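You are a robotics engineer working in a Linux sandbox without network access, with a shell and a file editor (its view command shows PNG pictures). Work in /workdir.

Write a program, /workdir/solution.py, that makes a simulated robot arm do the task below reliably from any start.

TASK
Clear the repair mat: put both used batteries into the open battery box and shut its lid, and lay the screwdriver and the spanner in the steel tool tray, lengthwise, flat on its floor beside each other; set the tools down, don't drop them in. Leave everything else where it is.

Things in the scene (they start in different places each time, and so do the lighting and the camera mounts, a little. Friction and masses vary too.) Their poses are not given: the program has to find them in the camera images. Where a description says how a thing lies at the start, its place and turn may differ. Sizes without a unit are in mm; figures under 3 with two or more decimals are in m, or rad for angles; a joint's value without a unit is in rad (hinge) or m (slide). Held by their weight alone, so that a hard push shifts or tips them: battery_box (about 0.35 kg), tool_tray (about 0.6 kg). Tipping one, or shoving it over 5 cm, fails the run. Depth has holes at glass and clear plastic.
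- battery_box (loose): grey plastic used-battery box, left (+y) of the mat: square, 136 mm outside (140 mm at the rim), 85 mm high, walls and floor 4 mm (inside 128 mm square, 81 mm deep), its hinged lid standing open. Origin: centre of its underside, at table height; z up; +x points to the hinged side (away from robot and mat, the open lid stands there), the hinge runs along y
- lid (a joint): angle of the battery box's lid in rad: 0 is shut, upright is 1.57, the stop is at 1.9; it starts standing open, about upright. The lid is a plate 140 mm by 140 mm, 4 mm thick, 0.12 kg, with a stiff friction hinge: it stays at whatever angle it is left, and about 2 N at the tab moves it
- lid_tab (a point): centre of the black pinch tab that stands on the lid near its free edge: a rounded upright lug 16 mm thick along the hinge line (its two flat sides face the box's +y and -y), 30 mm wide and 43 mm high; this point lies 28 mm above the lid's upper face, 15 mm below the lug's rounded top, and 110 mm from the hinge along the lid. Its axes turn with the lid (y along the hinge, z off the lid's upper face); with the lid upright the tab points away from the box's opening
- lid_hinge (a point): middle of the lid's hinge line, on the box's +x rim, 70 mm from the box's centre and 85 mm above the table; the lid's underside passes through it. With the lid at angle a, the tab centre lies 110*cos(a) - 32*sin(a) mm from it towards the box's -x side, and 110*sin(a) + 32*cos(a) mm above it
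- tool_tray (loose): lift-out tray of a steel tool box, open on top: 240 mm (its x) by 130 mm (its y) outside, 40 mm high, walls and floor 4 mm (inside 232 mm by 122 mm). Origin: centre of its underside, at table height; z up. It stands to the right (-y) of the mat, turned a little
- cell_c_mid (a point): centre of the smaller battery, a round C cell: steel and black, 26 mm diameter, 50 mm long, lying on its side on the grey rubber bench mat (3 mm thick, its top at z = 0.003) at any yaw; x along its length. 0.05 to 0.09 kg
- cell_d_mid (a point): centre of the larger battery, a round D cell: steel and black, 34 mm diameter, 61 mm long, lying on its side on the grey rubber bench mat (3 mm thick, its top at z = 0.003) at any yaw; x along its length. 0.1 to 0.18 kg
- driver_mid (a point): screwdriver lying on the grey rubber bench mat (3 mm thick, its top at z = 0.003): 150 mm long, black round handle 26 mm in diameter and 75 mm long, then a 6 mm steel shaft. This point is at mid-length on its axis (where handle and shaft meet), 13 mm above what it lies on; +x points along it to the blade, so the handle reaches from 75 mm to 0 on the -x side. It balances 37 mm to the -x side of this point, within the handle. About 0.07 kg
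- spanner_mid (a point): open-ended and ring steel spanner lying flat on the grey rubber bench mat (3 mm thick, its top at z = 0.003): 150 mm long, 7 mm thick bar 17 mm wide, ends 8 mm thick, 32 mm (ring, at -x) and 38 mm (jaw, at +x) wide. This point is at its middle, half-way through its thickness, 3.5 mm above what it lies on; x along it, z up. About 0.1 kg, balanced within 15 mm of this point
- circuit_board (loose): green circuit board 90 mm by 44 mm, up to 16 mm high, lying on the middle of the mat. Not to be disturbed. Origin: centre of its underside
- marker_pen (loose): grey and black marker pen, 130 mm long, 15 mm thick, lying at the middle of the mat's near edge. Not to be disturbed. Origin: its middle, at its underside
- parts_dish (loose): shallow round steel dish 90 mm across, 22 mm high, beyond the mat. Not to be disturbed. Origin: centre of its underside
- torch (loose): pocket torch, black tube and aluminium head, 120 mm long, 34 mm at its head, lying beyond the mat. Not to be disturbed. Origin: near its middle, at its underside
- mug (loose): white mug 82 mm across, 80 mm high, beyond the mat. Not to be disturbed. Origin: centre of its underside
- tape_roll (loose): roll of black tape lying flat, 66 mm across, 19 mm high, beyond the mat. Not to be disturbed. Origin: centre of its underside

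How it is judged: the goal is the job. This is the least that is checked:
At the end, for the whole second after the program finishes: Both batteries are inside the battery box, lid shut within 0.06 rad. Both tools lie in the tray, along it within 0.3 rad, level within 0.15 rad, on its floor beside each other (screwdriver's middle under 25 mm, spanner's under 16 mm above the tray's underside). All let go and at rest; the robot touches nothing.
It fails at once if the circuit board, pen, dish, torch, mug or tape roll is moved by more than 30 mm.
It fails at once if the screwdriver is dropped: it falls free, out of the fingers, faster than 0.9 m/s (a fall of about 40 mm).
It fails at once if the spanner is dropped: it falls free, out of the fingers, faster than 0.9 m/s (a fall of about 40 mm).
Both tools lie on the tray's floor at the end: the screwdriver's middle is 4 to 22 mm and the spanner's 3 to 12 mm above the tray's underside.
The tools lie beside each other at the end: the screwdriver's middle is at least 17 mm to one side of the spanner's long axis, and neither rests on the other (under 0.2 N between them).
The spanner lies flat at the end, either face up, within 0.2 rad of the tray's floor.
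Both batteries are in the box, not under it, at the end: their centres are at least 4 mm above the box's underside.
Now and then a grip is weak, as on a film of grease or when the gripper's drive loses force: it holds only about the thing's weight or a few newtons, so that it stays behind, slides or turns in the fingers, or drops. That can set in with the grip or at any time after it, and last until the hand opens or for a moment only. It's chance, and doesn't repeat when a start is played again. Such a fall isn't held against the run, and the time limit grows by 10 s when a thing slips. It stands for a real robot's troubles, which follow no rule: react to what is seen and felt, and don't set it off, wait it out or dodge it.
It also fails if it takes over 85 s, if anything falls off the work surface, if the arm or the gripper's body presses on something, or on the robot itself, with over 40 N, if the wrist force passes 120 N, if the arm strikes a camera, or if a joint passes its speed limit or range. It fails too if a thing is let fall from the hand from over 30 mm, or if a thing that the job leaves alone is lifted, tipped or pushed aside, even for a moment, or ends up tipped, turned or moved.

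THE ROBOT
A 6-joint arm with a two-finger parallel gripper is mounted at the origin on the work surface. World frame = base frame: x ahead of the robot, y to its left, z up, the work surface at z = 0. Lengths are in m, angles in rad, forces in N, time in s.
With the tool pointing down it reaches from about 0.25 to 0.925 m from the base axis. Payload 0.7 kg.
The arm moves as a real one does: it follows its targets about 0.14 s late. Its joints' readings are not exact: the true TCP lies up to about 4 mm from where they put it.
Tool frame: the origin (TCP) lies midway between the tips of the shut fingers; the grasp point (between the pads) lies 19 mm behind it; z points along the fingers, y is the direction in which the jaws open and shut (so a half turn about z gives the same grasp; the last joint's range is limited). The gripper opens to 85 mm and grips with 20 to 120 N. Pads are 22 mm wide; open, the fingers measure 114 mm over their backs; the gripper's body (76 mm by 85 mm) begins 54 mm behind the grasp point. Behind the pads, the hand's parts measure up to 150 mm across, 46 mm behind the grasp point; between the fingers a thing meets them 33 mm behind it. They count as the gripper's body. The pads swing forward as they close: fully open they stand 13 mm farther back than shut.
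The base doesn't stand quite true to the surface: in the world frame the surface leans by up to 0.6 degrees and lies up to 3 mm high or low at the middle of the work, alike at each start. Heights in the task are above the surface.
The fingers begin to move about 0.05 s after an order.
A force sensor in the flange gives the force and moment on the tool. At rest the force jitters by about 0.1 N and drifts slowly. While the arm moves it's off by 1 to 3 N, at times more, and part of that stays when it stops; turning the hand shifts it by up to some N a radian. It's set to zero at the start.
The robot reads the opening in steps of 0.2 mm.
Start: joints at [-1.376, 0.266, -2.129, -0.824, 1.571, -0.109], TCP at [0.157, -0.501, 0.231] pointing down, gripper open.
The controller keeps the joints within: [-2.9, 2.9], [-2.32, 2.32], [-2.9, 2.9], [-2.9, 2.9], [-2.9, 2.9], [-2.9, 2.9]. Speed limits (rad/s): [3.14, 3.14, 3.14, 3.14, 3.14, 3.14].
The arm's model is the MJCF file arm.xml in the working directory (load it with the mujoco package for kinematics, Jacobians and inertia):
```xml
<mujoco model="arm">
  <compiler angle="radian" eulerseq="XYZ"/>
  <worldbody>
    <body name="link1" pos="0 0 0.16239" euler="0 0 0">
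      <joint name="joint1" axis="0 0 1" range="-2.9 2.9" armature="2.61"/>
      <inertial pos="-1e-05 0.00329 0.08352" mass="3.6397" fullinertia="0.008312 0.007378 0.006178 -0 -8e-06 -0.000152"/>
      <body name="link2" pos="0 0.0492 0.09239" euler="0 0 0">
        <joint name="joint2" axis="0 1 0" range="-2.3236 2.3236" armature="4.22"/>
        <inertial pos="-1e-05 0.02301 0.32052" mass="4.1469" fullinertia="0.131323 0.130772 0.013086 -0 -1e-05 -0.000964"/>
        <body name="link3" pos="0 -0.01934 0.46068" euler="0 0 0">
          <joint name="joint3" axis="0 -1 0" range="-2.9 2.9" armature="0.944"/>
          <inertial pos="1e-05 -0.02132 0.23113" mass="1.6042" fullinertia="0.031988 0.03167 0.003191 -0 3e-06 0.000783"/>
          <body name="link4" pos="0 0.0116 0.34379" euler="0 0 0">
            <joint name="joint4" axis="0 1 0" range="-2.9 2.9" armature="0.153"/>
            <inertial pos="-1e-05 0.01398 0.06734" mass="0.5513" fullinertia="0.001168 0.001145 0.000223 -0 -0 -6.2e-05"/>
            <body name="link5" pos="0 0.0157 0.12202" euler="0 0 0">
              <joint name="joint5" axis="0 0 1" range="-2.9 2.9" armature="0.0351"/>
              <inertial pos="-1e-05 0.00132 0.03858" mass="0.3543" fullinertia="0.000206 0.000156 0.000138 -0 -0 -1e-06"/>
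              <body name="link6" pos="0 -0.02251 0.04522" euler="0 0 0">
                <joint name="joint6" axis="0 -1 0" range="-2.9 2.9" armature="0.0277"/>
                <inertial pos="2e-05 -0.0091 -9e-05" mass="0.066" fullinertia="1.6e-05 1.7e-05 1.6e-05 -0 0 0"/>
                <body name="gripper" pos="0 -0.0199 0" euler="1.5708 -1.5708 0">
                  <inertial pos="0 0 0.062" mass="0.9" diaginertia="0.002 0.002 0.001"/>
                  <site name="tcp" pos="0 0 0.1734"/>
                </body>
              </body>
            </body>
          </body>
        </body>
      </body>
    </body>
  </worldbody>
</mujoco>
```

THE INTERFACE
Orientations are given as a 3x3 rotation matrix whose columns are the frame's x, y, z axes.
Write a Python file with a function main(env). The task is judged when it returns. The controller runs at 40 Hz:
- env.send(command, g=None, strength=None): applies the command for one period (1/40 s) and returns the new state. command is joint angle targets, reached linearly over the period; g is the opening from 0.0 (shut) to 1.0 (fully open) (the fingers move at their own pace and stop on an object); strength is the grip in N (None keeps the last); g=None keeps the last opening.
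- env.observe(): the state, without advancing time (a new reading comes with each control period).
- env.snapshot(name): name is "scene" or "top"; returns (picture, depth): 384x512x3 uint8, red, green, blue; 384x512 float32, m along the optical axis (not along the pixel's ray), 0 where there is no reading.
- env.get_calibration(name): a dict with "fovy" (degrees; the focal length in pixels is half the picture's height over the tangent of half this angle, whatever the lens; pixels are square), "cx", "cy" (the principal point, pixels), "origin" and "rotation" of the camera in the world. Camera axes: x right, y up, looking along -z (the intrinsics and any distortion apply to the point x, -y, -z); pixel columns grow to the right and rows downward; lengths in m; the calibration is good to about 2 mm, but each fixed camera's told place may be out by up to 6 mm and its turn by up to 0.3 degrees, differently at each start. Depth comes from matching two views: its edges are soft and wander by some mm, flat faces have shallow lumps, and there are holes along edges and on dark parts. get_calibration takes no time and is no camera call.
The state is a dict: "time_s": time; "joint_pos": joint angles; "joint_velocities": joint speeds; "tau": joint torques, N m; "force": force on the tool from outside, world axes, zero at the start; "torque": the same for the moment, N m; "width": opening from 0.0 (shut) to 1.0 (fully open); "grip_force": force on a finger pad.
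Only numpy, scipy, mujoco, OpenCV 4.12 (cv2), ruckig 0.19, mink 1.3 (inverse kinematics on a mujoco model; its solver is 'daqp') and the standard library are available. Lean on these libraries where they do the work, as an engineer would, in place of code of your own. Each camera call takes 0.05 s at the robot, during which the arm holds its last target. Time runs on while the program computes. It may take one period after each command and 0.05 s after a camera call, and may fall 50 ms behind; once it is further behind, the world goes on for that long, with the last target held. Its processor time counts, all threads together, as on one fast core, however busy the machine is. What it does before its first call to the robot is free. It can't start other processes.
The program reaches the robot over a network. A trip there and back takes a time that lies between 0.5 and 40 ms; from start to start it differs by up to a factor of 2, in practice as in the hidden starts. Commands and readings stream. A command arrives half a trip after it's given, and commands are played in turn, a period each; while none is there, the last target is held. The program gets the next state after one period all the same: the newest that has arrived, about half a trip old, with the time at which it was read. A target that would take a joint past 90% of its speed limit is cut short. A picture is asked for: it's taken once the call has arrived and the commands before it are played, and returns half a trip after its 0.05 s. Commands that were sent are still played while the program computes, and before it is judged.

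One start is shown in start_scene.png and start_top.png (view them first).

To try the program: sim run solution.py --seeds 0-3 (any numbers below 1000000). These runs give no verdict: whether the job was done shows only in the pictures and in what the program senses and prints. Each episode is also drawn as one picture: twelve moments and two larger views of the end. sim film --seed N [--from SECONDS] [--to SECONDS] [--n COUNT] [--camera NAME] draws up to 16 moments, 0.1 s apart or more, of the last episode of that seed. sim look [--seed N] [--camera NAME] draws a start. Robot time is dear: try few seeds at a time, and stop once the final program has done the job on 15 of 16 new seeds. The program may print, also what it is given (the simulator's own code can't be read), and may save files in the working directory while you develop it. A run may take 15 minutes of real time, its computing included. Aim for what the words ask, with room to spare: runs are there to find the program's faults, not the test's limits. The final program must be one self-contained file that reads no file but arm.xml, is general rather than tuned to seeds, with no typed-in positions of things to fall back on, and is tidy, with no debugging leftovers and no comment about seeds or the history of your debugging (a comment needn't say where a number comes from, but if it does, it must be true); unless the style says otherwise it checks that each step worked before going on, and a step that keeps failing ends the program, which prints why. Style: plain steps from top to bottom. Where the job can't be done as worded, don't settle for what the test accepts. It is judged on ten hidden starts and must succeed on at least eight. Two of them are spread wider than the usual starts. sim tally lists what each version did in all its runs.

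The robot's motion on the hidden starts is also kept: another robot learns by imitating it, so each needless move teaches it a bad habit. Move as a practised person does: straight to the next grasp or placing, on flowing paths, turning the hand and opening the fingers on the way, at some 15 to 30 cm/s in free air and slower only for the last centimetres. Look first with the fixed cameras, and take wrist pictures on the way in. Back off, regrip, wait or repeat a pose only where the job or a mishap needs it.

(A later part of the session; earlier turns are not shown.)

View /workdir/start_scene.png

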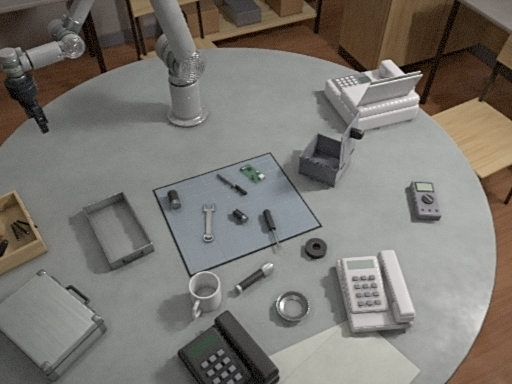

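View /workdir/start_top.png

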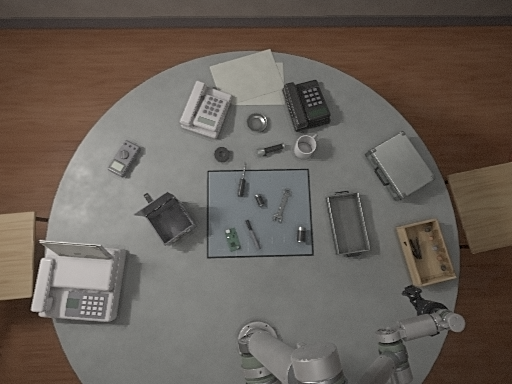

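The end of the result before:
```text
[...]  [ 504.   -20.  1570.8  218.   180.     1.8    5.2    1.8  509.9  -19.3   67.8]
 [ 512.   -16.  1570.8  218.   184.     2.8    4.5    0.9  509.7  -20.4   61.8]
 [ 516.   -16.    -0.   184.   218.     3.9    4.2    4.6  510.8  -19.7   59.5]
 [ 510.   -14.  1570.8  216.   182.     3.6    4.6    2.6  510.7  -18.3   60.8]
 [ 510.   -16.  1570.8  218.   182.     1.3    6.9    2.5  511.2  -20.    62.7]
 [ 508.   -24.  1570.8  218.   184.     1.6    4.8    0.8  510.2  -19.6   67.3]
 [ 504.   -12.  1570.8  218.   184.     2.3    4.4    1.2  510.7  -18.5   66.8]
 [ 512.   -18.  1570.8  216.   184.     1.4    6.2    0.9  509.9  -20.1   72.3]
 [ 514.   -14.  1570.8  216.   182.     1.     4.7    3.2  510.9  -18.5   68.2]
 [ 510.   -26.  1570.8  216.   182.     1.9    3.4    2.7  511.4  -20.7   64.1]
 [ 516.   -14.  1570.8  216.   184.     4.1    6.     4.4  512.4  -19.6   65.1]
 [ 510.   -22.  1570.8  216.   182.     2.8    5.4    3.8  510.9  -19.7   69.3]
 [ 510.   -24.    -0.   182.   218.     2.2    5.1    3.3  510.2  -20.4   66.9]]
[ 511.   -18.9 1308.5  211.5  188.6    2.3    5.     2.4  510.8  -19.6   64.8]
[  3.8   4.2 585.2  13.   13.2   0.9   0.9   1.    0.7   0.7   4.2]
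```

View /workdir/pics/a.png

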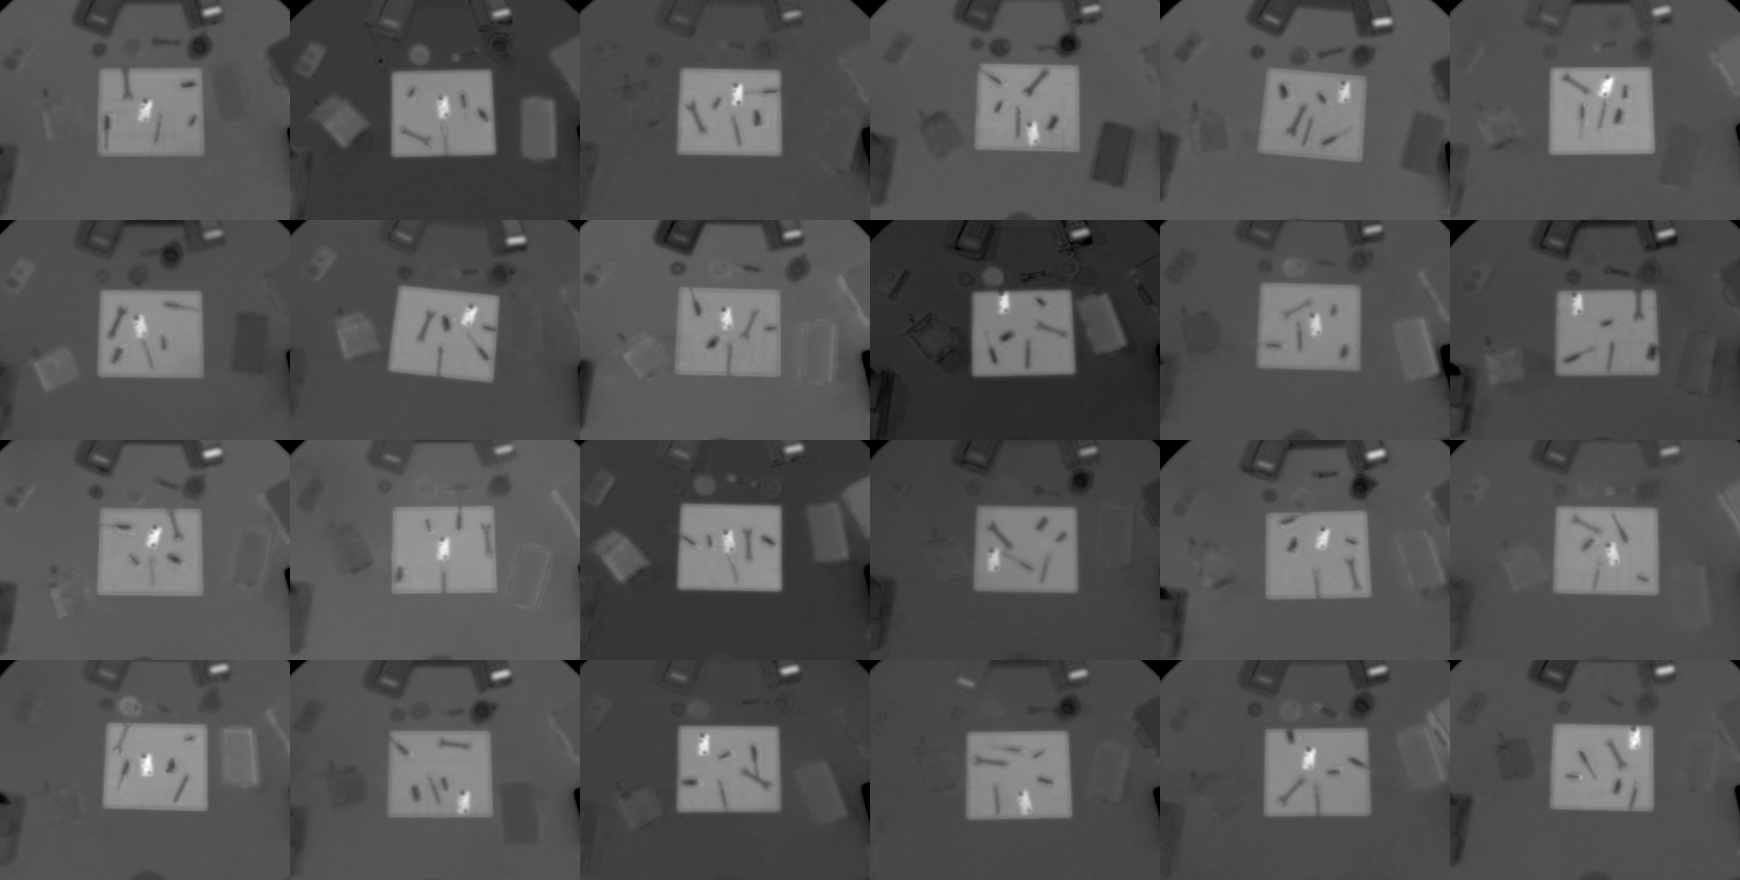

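```bash
cd /workdir; cat > dev/t2.py <<'E'
import sys,time; sys.path.insert(0,'dev')
from a_cam import *; from fake import Env
rows=[];r2=[]
cm=lambda a:cv2.applyColorMap(np.uint8(np.clip(a*255,0,255)),cv2.COLORMAP_TURBO)
for s in (17,20,9,4):
    e=Env(s); cs=[Camera(e,n) for n in('top','scene')]; [c.look() for c in cs]; calibrate(cs)
    G=lattice(np.linspace(.71,.31,320),np.linspace(.22,-.26,384),[.016])[:,:,0]; r=[]
    for c in cs:
        uv=c.project(G); r+=[np.uint8(np.clip(sample(c.colour,uv)[...,::-1]*1.3,0,255)),cm(sample(np.float32(c.cloud()[...,2]*c.valid),uv)/.045+.1)]
    r.append(cm(1-(sum(sample(c.grey,c.project(G)) for c in cs)/2-3.7)/1.6))
    rows.append(np.hstack(r))
for s in (0,5,6,18):
    e=Env(s); cs=[Camera(e,n) for n in('top','scene')]; [c.look() for c in cs]; calibrate(cs); r=[]
    for c in cs:
        P=c.cloud()[c.valid]; P=P[(P[:,0]>.15)&(P[:,0]<.75)&(abs(P[:,1])<.7)&(P[:,2]>.012)]; P=P[np.argsort(P[:,2])]
        im=np.zeros((402,936,3),np.uint8)
        for a in (0,1):
          for b in (0,1): im[((.75-P[:,0])/.0015).astype(int)+a,((.7-P[:,1])/.0015).astype(int)+b]=cm(np.sqrt(P[:,2]/.24))[:,0]
        r.append(im)
    r2.append(np.hstack(r))
cv2.imwrite('pics/a.png',np.vstack(rows));cv2.imwrite('pics/b.png',np.vstack(r2))
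E
python dev/t2.py
```

View /workdir/pics/a.png

View /workdir/pics/b.png

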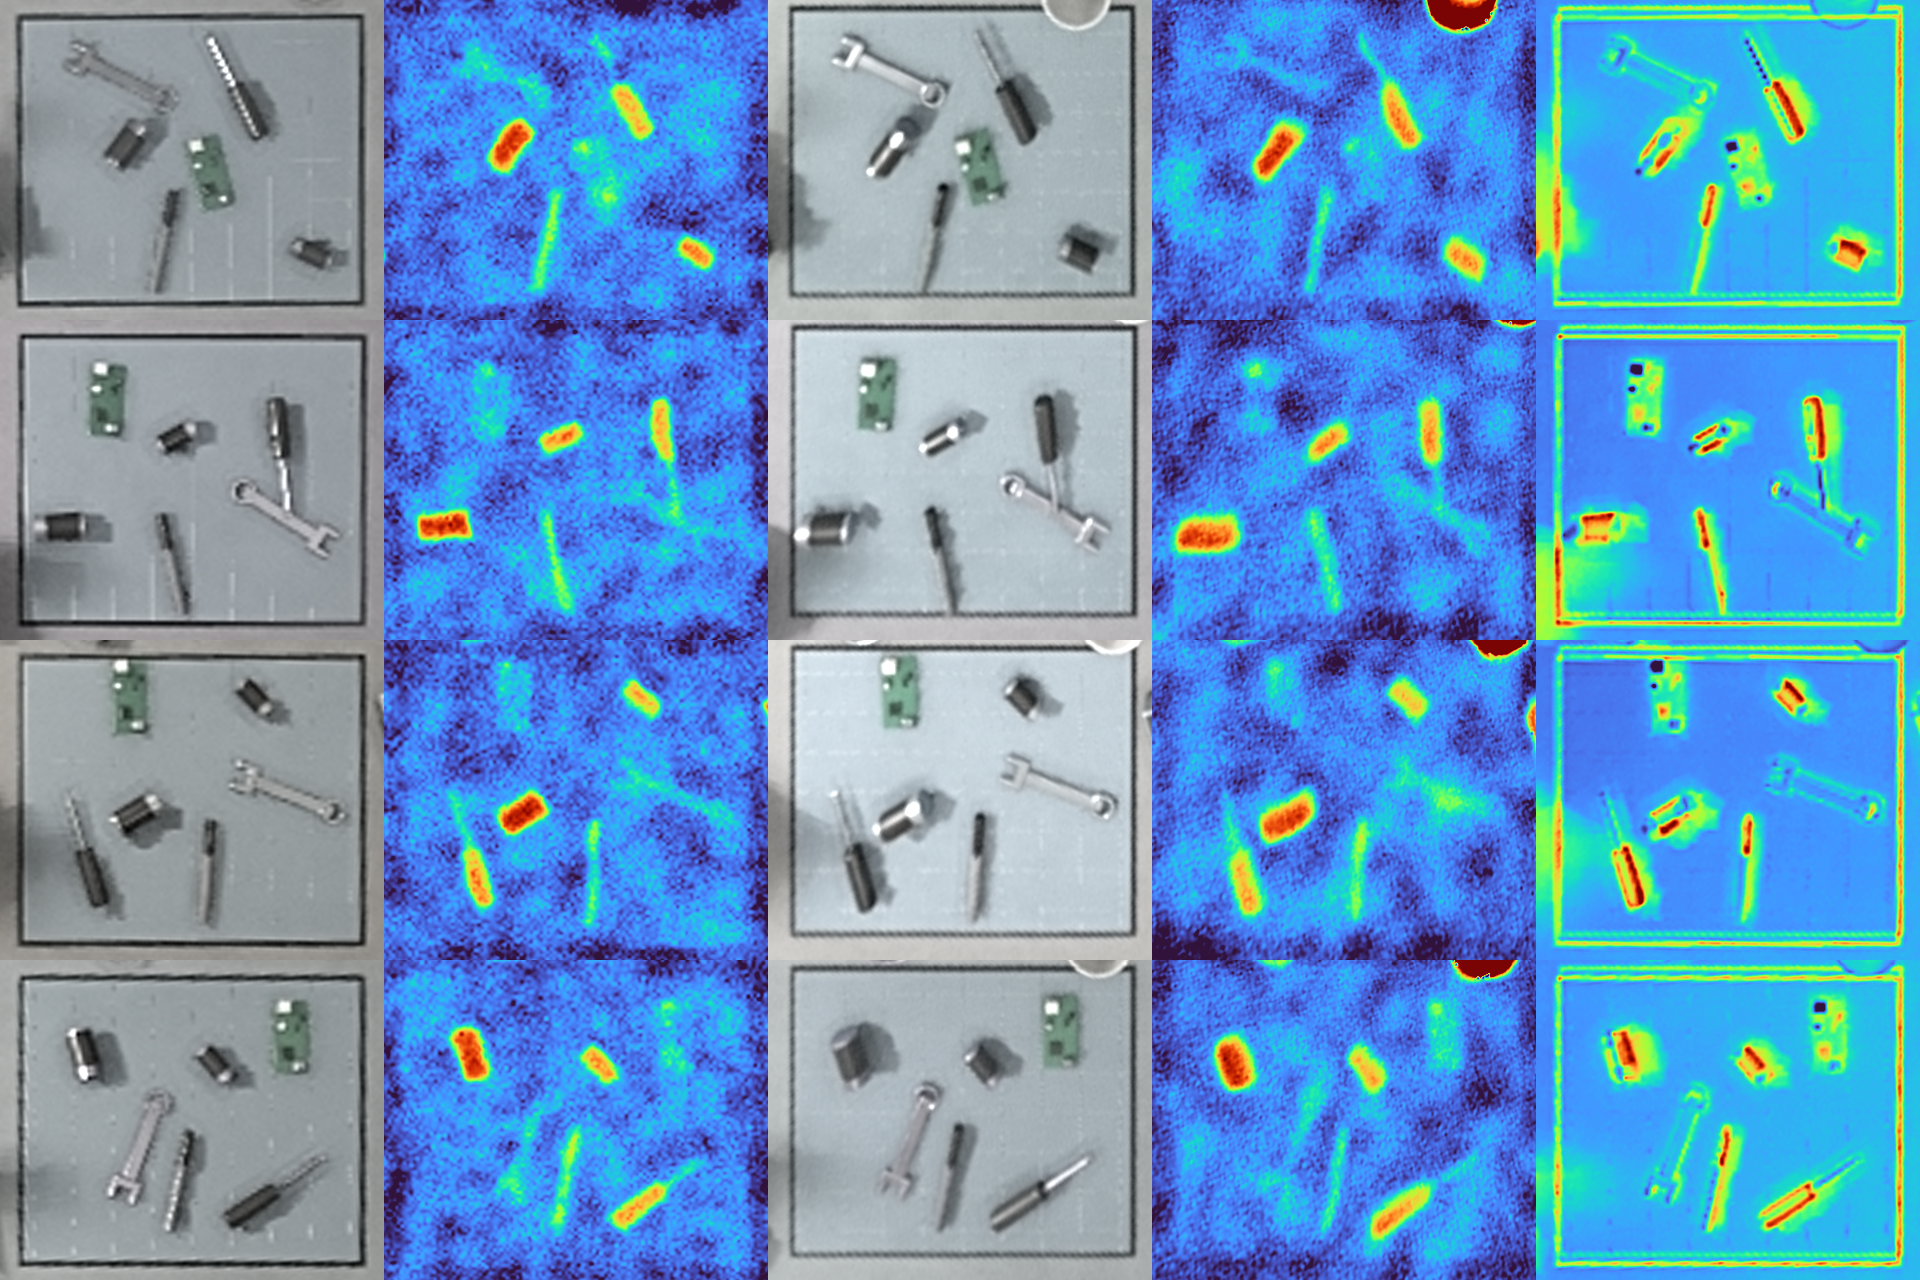

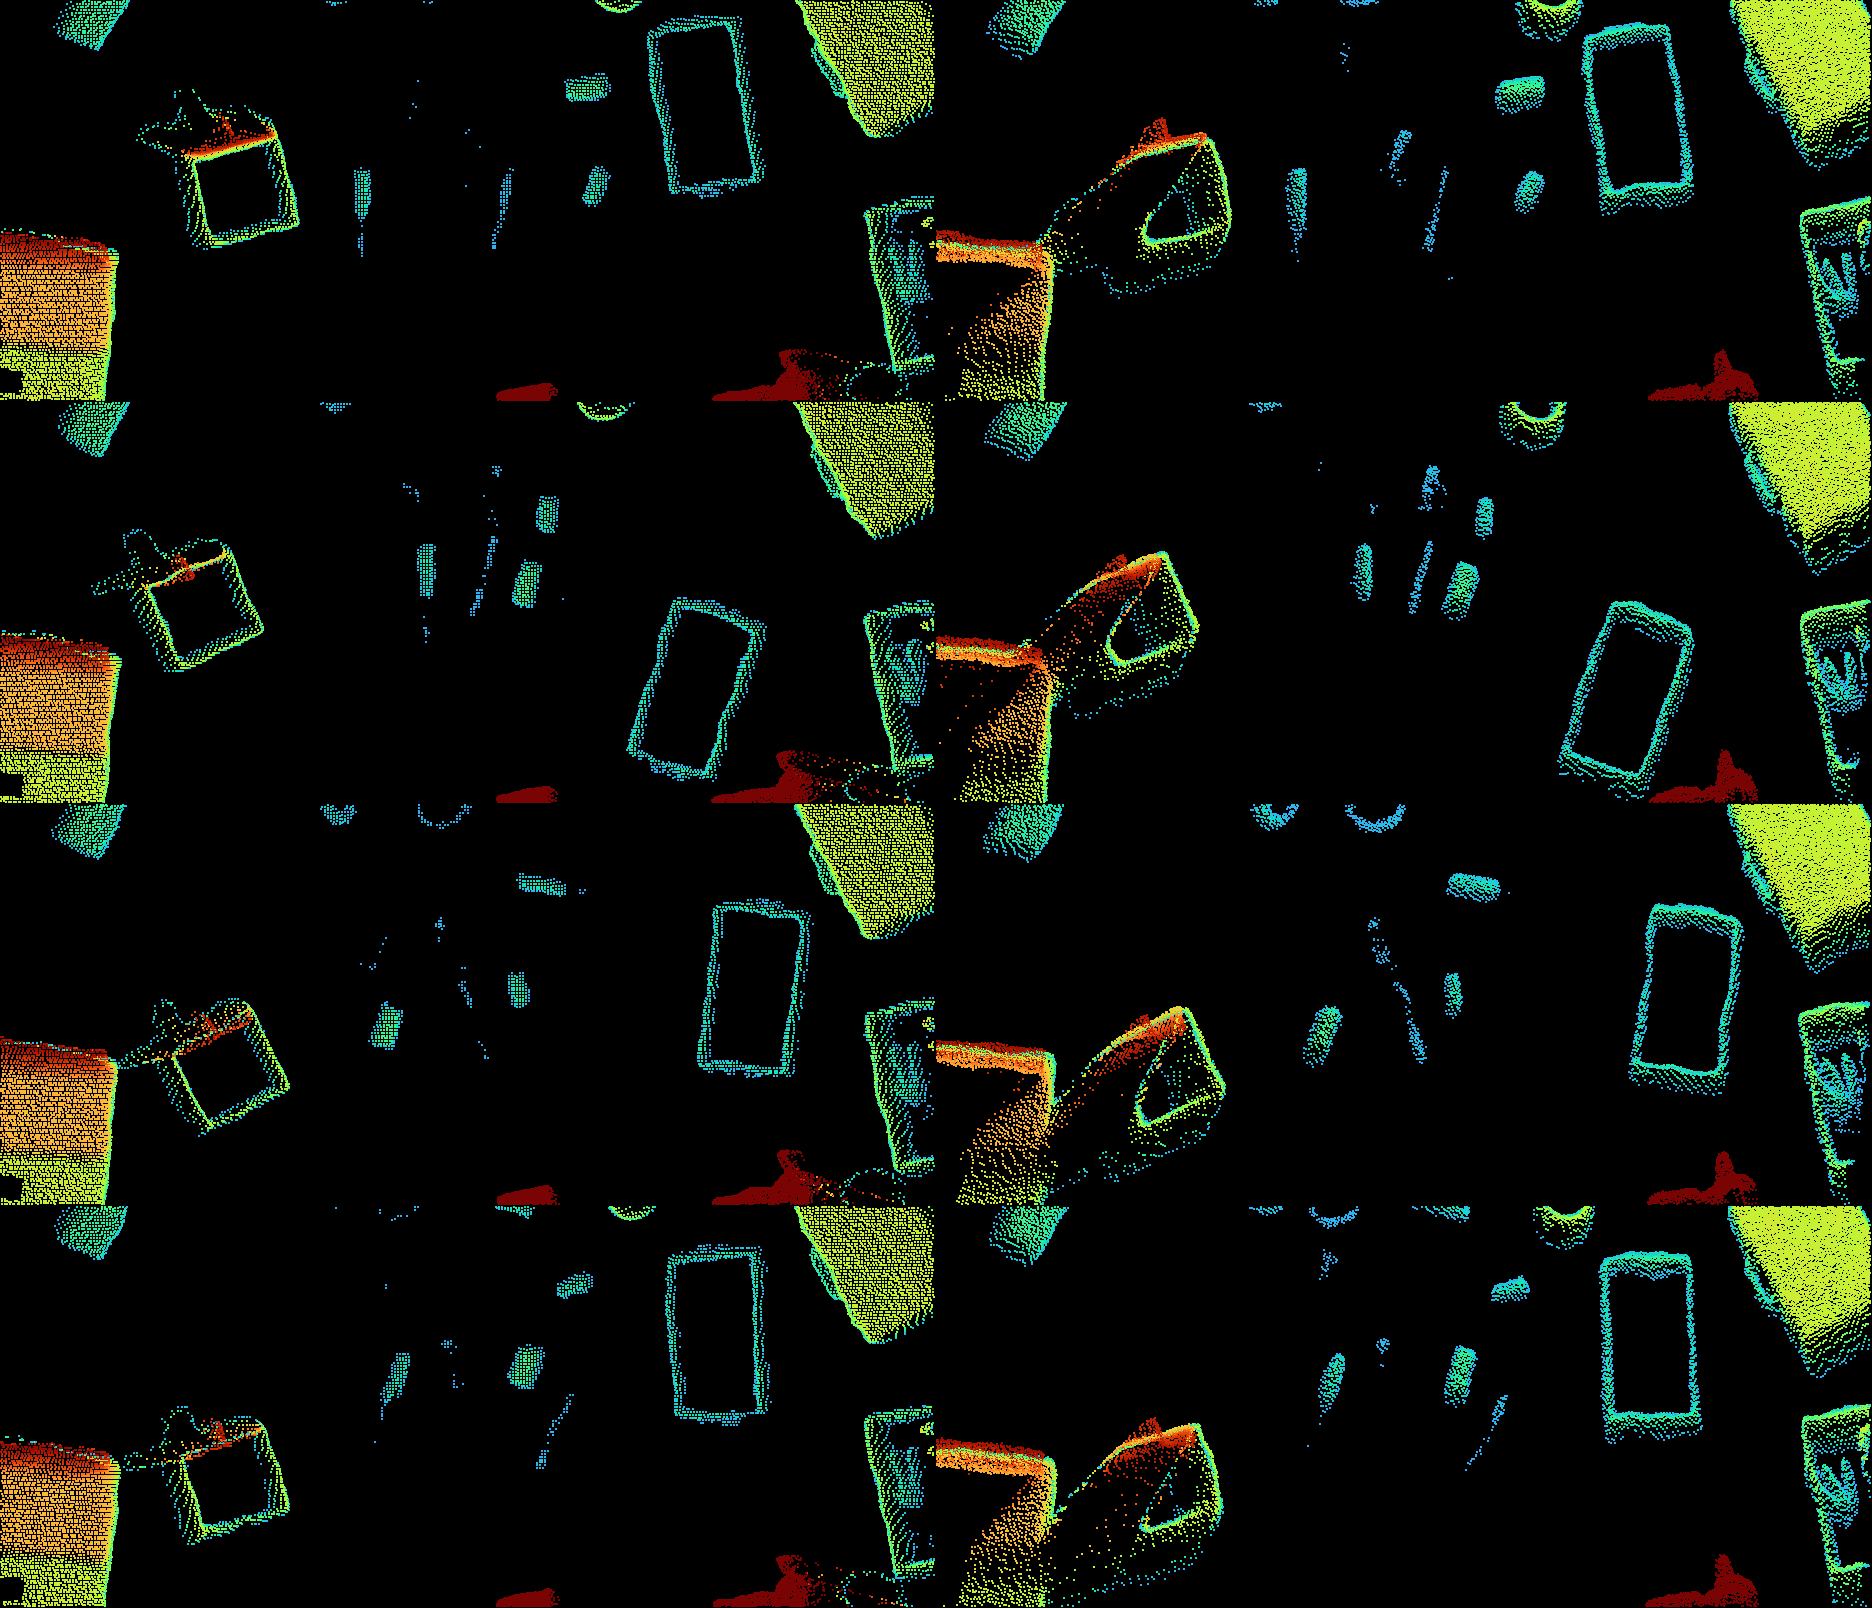

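```bash
cd /workdir; cat > dev/b_see.py <<'E'

# ---------------------------------------------------------------- finding things

class Shape:
    """A thing's look from above, drawn at 1 mm a pixel: its relief and its outline.

    parts are (x from, x to, half width, height); outline_z is the height at which the outline shows.
    """

    def __init__(self, parts, outline_z, period, rounded=False, cutouts=(), margin=0.010, relief_weight=1.0):
        self.parts, self.outline_z, self.period = parts, outline_z, period
        self.radius = round(max(np.hypot(max(-p[0], p[1]), p[2]) for p in parts) + margin + 0.004, 3)
        axis = np.linspace(-self.radius, self.radius, round(2000 * self.radius) + 1)
        grid = lattice(axis, axis)
        relief, distance = np.zeros(grid.shape[:2]), np.ones(grid.shape[:2])
        for start, end, half, height in parts:
            d = block_distance(grid, [(start + end) / 2, 0], [(end - start) / 2, half])
            sag = half - np.sqrt(np.maximum(half ** 2 - grid[..., 1] ** 2, 0)) if rounded else 0
            relief, distance = np.maximum(relief, (d < 1e-6) * (height - sag)), np.minimum(distance, d)
        for start, end, half in cutouts:
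            d = block_distance(grid, [(start + end) / 2, 0], [(end - start) / 2, half])
            relief, distance = relief * (d > -1e-6), np.maximum(distance, -d)
        relief, near = blur(relief, 3.5), distance < margin
        gx, gy = np.gradient(blur(distance < 1e-6, 1.5))
        outline = (gx + 1j * gy) ** 2
        # Correlated with (height, height squared), these give 1 - the relief's relative squared error.
        fit = np.dstack([2 * relief * near, -1.0 * near]) * relief_weight / np.sum(relief ** 2)
        outline = np.dstack([outline.real, outline.imag]) / np.abs(outline).sum()
        self.template = np.dstack([fit, outline]).astype(np.float32)

    def turned(self, yaws, step):
        """The template at each yaw, at a given pixel size."""
        n, scale = int(self.radius / step), step * 1000
        smooth = blur(self.template, 0.4 * scale) * scale ** 2
        for yaw in yaws:
            turn = scale * np.array([[np.cos(yaw), -np.sin(yaw)], [np.sin(yaw), np.cos(yaw)]])
            t = cv2.warpAffine(smooth, np.c_[turn, len(smooth) // 2 - turn @ [n, n]], (2 * n + 1,) * 2,
                               flags=cv2.INTER_LINEAR | cv2.WARP_INVERSE_MAP)
            t.view(np.complex64)[..., 1] *= np.exp(2j * yaw)
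            yield t

    def points(self, pose, floor):
        """Points spread over the thing's top."""
        tops = [lattice(np.linspace(start, end, int((end - start) / 0.003) + 2), np.linspace(-half, half, 7),
                        [floor + height]).reshape(-1, 3) for start, end, half, height in self.parts]
        return from_frame(pose, np.concatenate(tops))


SHAPES = {
    "screwdriver": Shape([(-0.075, 0, 0.013, 0.026), (0, 0.075, 0.003, 0.016)], 0.013, 2 * np.pi, rounded=True),
    "D cell": Shape([(-0.0305, 0.0305, 0.017, 0.034)], 0.017, np.pi, rounded=True, relief_weight=2),
    "C cell": Shape([(-0.025, 0.025, 0.013, 0.026)], 0.013, np.pi, rounded=True, relief_weight=2),
    "pen": Shape([(-0.065, 0.065, 0.0075, 0.015)], 0.0075, np.pi, rounded=True),
    "spanner": Shape([(-0.075, 0.06, 0.0085, 0.007), (-0.071, -0.047, 0.012, 0.008), (-0.066, -0.052, 0.016, 0.008),
                      (0.043, 0.075, 0.019, 0.008)], 0.005, 2 * np.pi, relief_weight=0.3,
                     cutouts=[(-0.066, -0.052, 0.007), (0.058, 0.08, 0.009)]),
    "board": Shape([(-0.045, 0.045, 0.022, 0.006)], 0.002, np.pi, relief_weight=0.3),
    "tray": Shape([(-0.12, 0.12, 0.065, 0.05)], TRAY_RIM, np.pi, cutouts=[(-0.116, 0.116, 0.061)], margin=0.02),
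    "box": Shape([(-0.07, 0.07, 0.07, 0.085)], BOX_RIM, np.pi / 2, cutouts=[(-0.064, 0.064, 0.064)], margin=0.02),
}
MAP_STEP = 0.002
MAP_X, MAP_Y = np.arange(-0.1, 1.1, MAP_STEP), np.arange(-0.9, 0.9, MAP_STEP)


class Scene:
    """What is known of the table: the latest views, and the poses of the things found so far."""

    def __init__(self, env):
        self.cameras = [Camera(env, "top"), Camera(env, "scene")]
        for camera in self.cameras:
            camera.look()
        self.level, self.origin, corners = calibrate(self.cameras)
        side = corners[1] - corners[0]
        self.mat = np.r_[corners.mean(0), np.arctan2(side[1], side[0])]
        self.mat_half = np.linalg.norm([side, corners[2] - corners[1]], axis=1) / 2
        self.mat_low, self.mat_high = corners.min(0), corners.max(0)
        self.poses = {}
        self.fuse()

    def look(self):
        for camera in self.cameras:
            camera.look()
        self.fuse()

    def fuse(self):
        """Merge both cameras' depth into one cloud and one height map."""
        clouds = []
        for camera in self.cameras:
            cloud = camera.cloud()
            colour = np.log(camera.colour + 10)
            blue = colour[..., 2] + colour[..., 1] - 2 * colour[..., 0]
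            camera.layers = np.float32(np.dstack([camera.grey, blur(blue, 0.6), cloud[..., 2] * camera.valid]))
            clouds.append(cloud[camera.valid & (cloud[..., 2] > -0.02)])
        self.cloud = np.concatenate(clouds)
        p = self.cloud[self.cloud[:, 2] < 0.1]
        i, j = np.rint((p[:, :2] - [MAP_X[0], MAP_Y[0]]) / MAP_STEP).astype(int).T
        size = len(MAP_X), len(MAP_Y)
        cell = np.ravel_multi_index((i, j), size, mode="clip")
        total, count = [blur(np.bincount(cell, w, np.prod(size)).reshape(size), 1) for w in (p[:, 2], None)]
        self.relief = total / (count + 1e-3)

    def height(self, xy):
        return sample(self.relief, (xy[..., ::-1] - [MAP_Y[0], MAP_X[0]]) / MAP_STEP)

    def inside(self, name, xy, margin=0.0):
        half = TRAY_HALF if name == "tray" else BOX_HALF
        return np.all(np.abs(to_frame(self.poses[name], xy)) < half + margin, axis=-1)

    def floor(self, xy):
        """The height of what a thing at xy lies on."""
        floor = MAT_TOP * np.all(np.abs(to_frame(self.mat, xy)) < self.mat_half, axis=-1)
        for name in {"tray", "box"} & set(self.poses):
            floor = np.maximum(floor, FLOOR * self.inside(name, xy))
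        return floor

    def edges(self, grid, z, step):
        """Edges seen on the plane at height z, as strength times exp(2i direction)."""
        points = np.dstack([grid, np.full(grid.shape[:2], z)])
        total, views = 0, 0
        for camera in self.cameras:
            layers = sample(camera.layers, camera.project(points))
            gx, gy = np.gradient(layers[..., :2], step, axis=(0, 1))
            edge = ((gx + 1j * gy) ** 2).sum(-1)
            visible = layers[..., 2] < z + 0.03
            total, views = total + visible * edge / (np.abs(edge) + 20 ** 2), views + visible
        return total / np.maximum(views, 1.3)

    def match(self, name, low, high, step, yaws, z, relief_weight=1.0, allowed=None):
        """The best pose for a thing within a rectangle of the table, and its score."""
        shape = SHAPES[name]
        n = int(shape.radius / step)
        grid = lattice(*[a + step * np.arange(-n, (b - a) / step + n + 1) for a, b in zip(low, high)])
        height, edge = self.height(grid) - self.floor(grid), self.edges(grid, z, step)
        maps = np.float32(np.dstack([relief_weight * height, relief_weight * height ** 2, edge.real, edge.imag]))
        places = grid[n:-n, n:-n]
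        scores = np.array([cv2.matchTemplate(maps, t, cv2.TM_CCORR) for t in shape.turned(yaws, step)])
        if allowed:
            scores[:, ~allowed(places)] = -np.inf
        k, i, j = np.unravel_index(scores.argmax(), scores.shape)
        return np.r_[places[i, j], yaws[k]], scores[k, i, j]

    def locate(self, name, low, high):
        """Search a rectangle of the table for a thing, coarsely and then finely: its pose and score."""
        def vacant(places):
            free = np.ones(places.shape[:2], bool)
            for other in set(self.poses) - {name, "tray", "box"}:
                local = to_frame(self.poses[other], places)
                for start, end, half, _ in SHAPES[other].parts[:1]:
                    free &= block_distance(local, [(start + end) / 2, 0], [(end - start) / 2, half]) > 0.003
            return free

        shape = SHAPES[name]
        container = name in ("tray", "box")
        pose, score = self.match(name, low, high, 0.006 if container else 0.004,
                                 np.arange(0, shape.period - 1e-3, np.pi / 24), shape.outline_z + MAT_TOP, allowed=vacant)
        z = shape.outline_z + (0 if container else self.floor(pose[:2]))
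        yaws = pose[2] + np.linspace(-1, 1, 15) * 0.012 / shape.radius
        fine, s2 = self.match(name, pose[:2] - 0.007, pose[:2] + 0.007, 0.001, yaws, z, 0.3 if container else 1)
        DBG.append((name, score, s2, *(fine - pose)))
        return fine, s2

    def find(self, name, low, high):
        self.poses[name], score = self.locate(name, low, high)

    def lid_angle(self, box):
        """The lid's angle if the box has this pose, and how many points lie on the lid then."""
        p = to_frame(box, self.cloud[self.cloud[:, 2] > BOX_RIM - 0.01]) - [HINGE_X, 0, BOX_RIM]
        reach = np.hypot(p[:, 0], p[:, 2])
        p = p[(np.abs(np.abs(p[:, 1]) - 0.036) < 0.019) & (reach > 0.04) & (reach < 0.125)]
        angles = np.arange(-0.1, 2, 0.01)
        off = np.outer(p[:, 0], np.sin(angles)) + np.outer(p[:, 2], np.cos(angles)) - WALL / 2
        votes = np.exp(-(off / 0.005) ** 2).sum(0)
        return angles[votes.argmax()], votes.max()

    def survey(self):
        """Find the tray right of the mat, the box left of it, and the six things on it."""
        (x0, y0), (x1, y1) = self.mat_low, self.mat_high
        self.find("tray", (x0 - 0.17, y0 - 0.38), (x1 + 0.05, y0))
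        self.find("box", (x0 - 0.17, y1), (x1 + 0.05, y1 + 0.38))
        self.poses["box"] = max((self.poses["box"] + [0, 0, k * np.pi / 2] for k in range(-2, 2)),
                                key=lambda box: self.lid_angle(box)[1])
        self.lid = self.lid_angle(self.poses["box"])[0]
        for name in ("D cell", "screwdriver", "C cell", "pen", "spanner", "board"):
            self.find(name, self.mat_low - 0.02, self.mat_high + 0.02)
DBG=[]
E
cat > dev/t3.py <<'E'
import sys,time; sys.path.insert(0,'dev')
exec(open('dev/a_cam.py').read()+open('dev/b_see.py').read()); from fake import Env
np.set_printoptions(precision=3,suppress=True,linewidth=200)
rows=[]
def tile(sc,n,c):
    sh=SHAPES[n]; r=sh.radius*.95; a=np.linspace(-r,r,150); z=sh.outline_z+(0 if n in('tray','box') else .003)
    G=from_frame(sc.poses[n],lattice(a,a,[z])[:,:,0]); im=np.uint8(np.clip(sample(c.colour,c.project(G))[...,::-1]*1.3,0,255)).copy()
    for s,e,h,_ in sh.parts:
        for x in (s,(s+e)/2,e):
            for y in (-h,h): cv2.circle(im,(round((y+r)/2/r*149),round((x+r)/2/r*149)),1,(0,0,255),-1)
    return im if n=='box' else im[:,20:130]
for s in range(24):
    t=time.process_time(); sc=Scene(Env(s)); sc.survey(); print(s,round(time.process_time()-t,2),sc.poses['box'],round(sc.lid,2),sc.poses['tray'],np.array([d[2] for d in DBG[-8:]]))
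    rows.append(np.hstack([tile(sc,n,sc.cameras[0]) for n in SHAPES]))
for n in SHAPES:
    a=np.array([d[1:] for d in DBG if d[0]==n]); print(n,a.min(0),a.max(0))
for k in (0,1): cv2.imwrite('pics/%s.png'%'ab'[k],np.hstack([np.vstack(rows[12*k:12*k+6]),np.vstack(rows[12*k+6:12*k+12])]))
E
OMP_NUM_THREADS=1 python dev/t3.py
```

View /workdir/pics/a.png

```text
0 1.47 [0.464 0.337 0.262] 1.58 [ 0.588 -0.352  0.152] [0.737 0.545 2.432 1.362 2.345 1.329 0.672 0.846]
1 1.5 [0.462 0.379 0.785] 1.52 [ 0.434 -0.412 -0.054] [0.81  0.539 2.472 1.469 2.438 1.411 0.612 0.802]
2 1.53 [0.511 0.343 0.304] 1.54 [ 0.397 -0.475  2.837] [0.556 0.457 2.398 1.54  2.303 1.312 0.594 0.808]
3 1.5 [0.381 0.324 0.579] 1.49 [ 0.323 -0.372  2.901] [0.633 0.43  2.2   1.402 2.413 1.438 0.621 0.782]
4 1.47 [0.384 0.39  0.304] 1.57 [ 0.424 -0.482  2.912] [0.617 0.466 2.355 1.495 2.333 1.326 0.606 0.749]
5 1.5 [0.439 0.395 0.407] 1.38 [ 0.317 -0.34   2.826] [0.623 0.398 2.364 1.448 2.438 1.331 0.671 0.692]
6 1.48 [0.356 0.359 0.468] 1.33 [ 0.472 -0.424  3.021] [0.797 0.449 2.356 1.53  2.347 1.366 0.729 0.695]
7 1.48 [0.441 0.33  0.454] 1.49 [ 0.587 -0.345  0.099] [0.833 0.438 2.448 1.412 2.361 1.348 0.583 0.853]
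8 1.5 [0.395 0.314 0.668] 1.48 [ 0.435 -0.396  3.054] [0.782 0.494 2.325 1.519 2.403 1.338 0.634 0.782]
9 1.51 [0.483 0.344 0.668] 1.43 [ 0.538 -0.349  0.294] [0.799 0.421 2.329 1.466 2.329 1.373 0.602 0.718]
10 1.47 [0.462 0.422 0.337] 1.41 [ 0.428 -0.465  0.24 ] [0.737 0.409 2.316 1.412 2.325 1.402 0.547 0.737]
11 1.48 [0.371 0.395 0.262] 1.49 [ 0.381 -0.383  2.88 ] [0.672 0.379 2.38  1.502 2.325 1.241 0.315 0.802]
12 1.49 [0.32  0.293 0.351] 1.62 [ 0.487 -0.45   2.869] [0.646 0.48  2.363 1.568 2.275 1.347 0.683 0.739]
13 1.46 [0.493 0.355 0.393] 1.61 [ 0.393 -0.372  2.792] [0.619 0.453 2.242 1.55  2.44  1.32  0.681 0.728]
14 1.44 [0.442 0.406 0.73 ] 1.57 [ 0.58  -0.423  0.152] [0.823 0.426 2.322 1.361 2.413 1.38  0.587 0.846]
15 1.45 [0.446 0.299 0.276] 1.57 [ 0.574 -0.391  3.032] [0.793 0.478 2.354 1.509 2.368 1.294 0.673 0.796]
16 1.43 [0.457 0.402 0.448] 1.55 [ 0.476 -0.446  0.24 ] [0.726 0.406 2.42  1.556 2.338 1.331 0.604 0.815]
17 1.44 [0.417 0.312 0.454] 1.56 [ 0.335 -0.361  0.077] [0.745 0.533 2.367 1.459 2.309 1.393 0.624 0.734]
18 1.45 [0.34  0.353 0.29 ] 1.4 [ 0.553 -0.37   0.054] [0.821 0.381 2.435 1.423 2.396 1.395 0.552 0.8  ]
19 1.41 [0.449 0.358 0.29 ] 1.39 [ 0.346 -0.336  0.032] [0.793 0.45  2.362 1.487 2.327 1.347 0.617 0.757]
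20 1.45 [0.351 0.338 0.538] 1.47 [ 0.407 -0.401  0.339] [0.728 0.436 2.315 1.488 2.31  1.418 0.626 0.831]
21 1.46 [0.524 0.304 0.304] 1.62 [ 0.513 -0.393  2.869] [0.678 0.466 2.301 1.517 2.496 1.325 0.658 0.794]
22 1.48 [0.397 0.366 0.613] 1.54 [ 0.559 -0.449  0.23 ] [0.857 0.473 2.409 1.55  2.23  1.334 0.748 0.792]
23 1.47 [0.519 0.339 0.318] 1.45 [ 0.534 -0.431  2.946] [0.711 0.498 2.368 1.406 2.299 1.472 0.496 0.775]
screwdriver [ 1.24   1.361 -0.004 -0.004 -0.095] [1.466 1.568 0.005 0.004 0.095]
D cell [ 2.138  2.2   -0.003 -0.002 -0.105] [2.435 2.472 0.003 0.002 0.07 ]
C cell [ 2.059  2.23  -0.002 -0.002 -0.122] [2.376 2.496 0.005 0.003 0.122]
pen [ 1.194  1.241 -0.004 -0.004 -0.065] [1.37  1.472 0.004 0.004 0.065]
spanner [ 0.329  0.315 -0.007 -0.002 -0.113] [0.673 0.748 0.002 0.002 0.113]
board [ 0.586  0.692 -0.002 -0.002 -0.054] [0.771 0.853 0.002 0.002 0.054]
tray [ 0.375  0.556 -0.001 -0.002 -0.064] [0.955 0.857 0.006 0.006 0.054]
box [ 0.197  0.379 -0.003 -0.006 -0.07 ] [0.603 0.545 0.005 0.    0.056]
```

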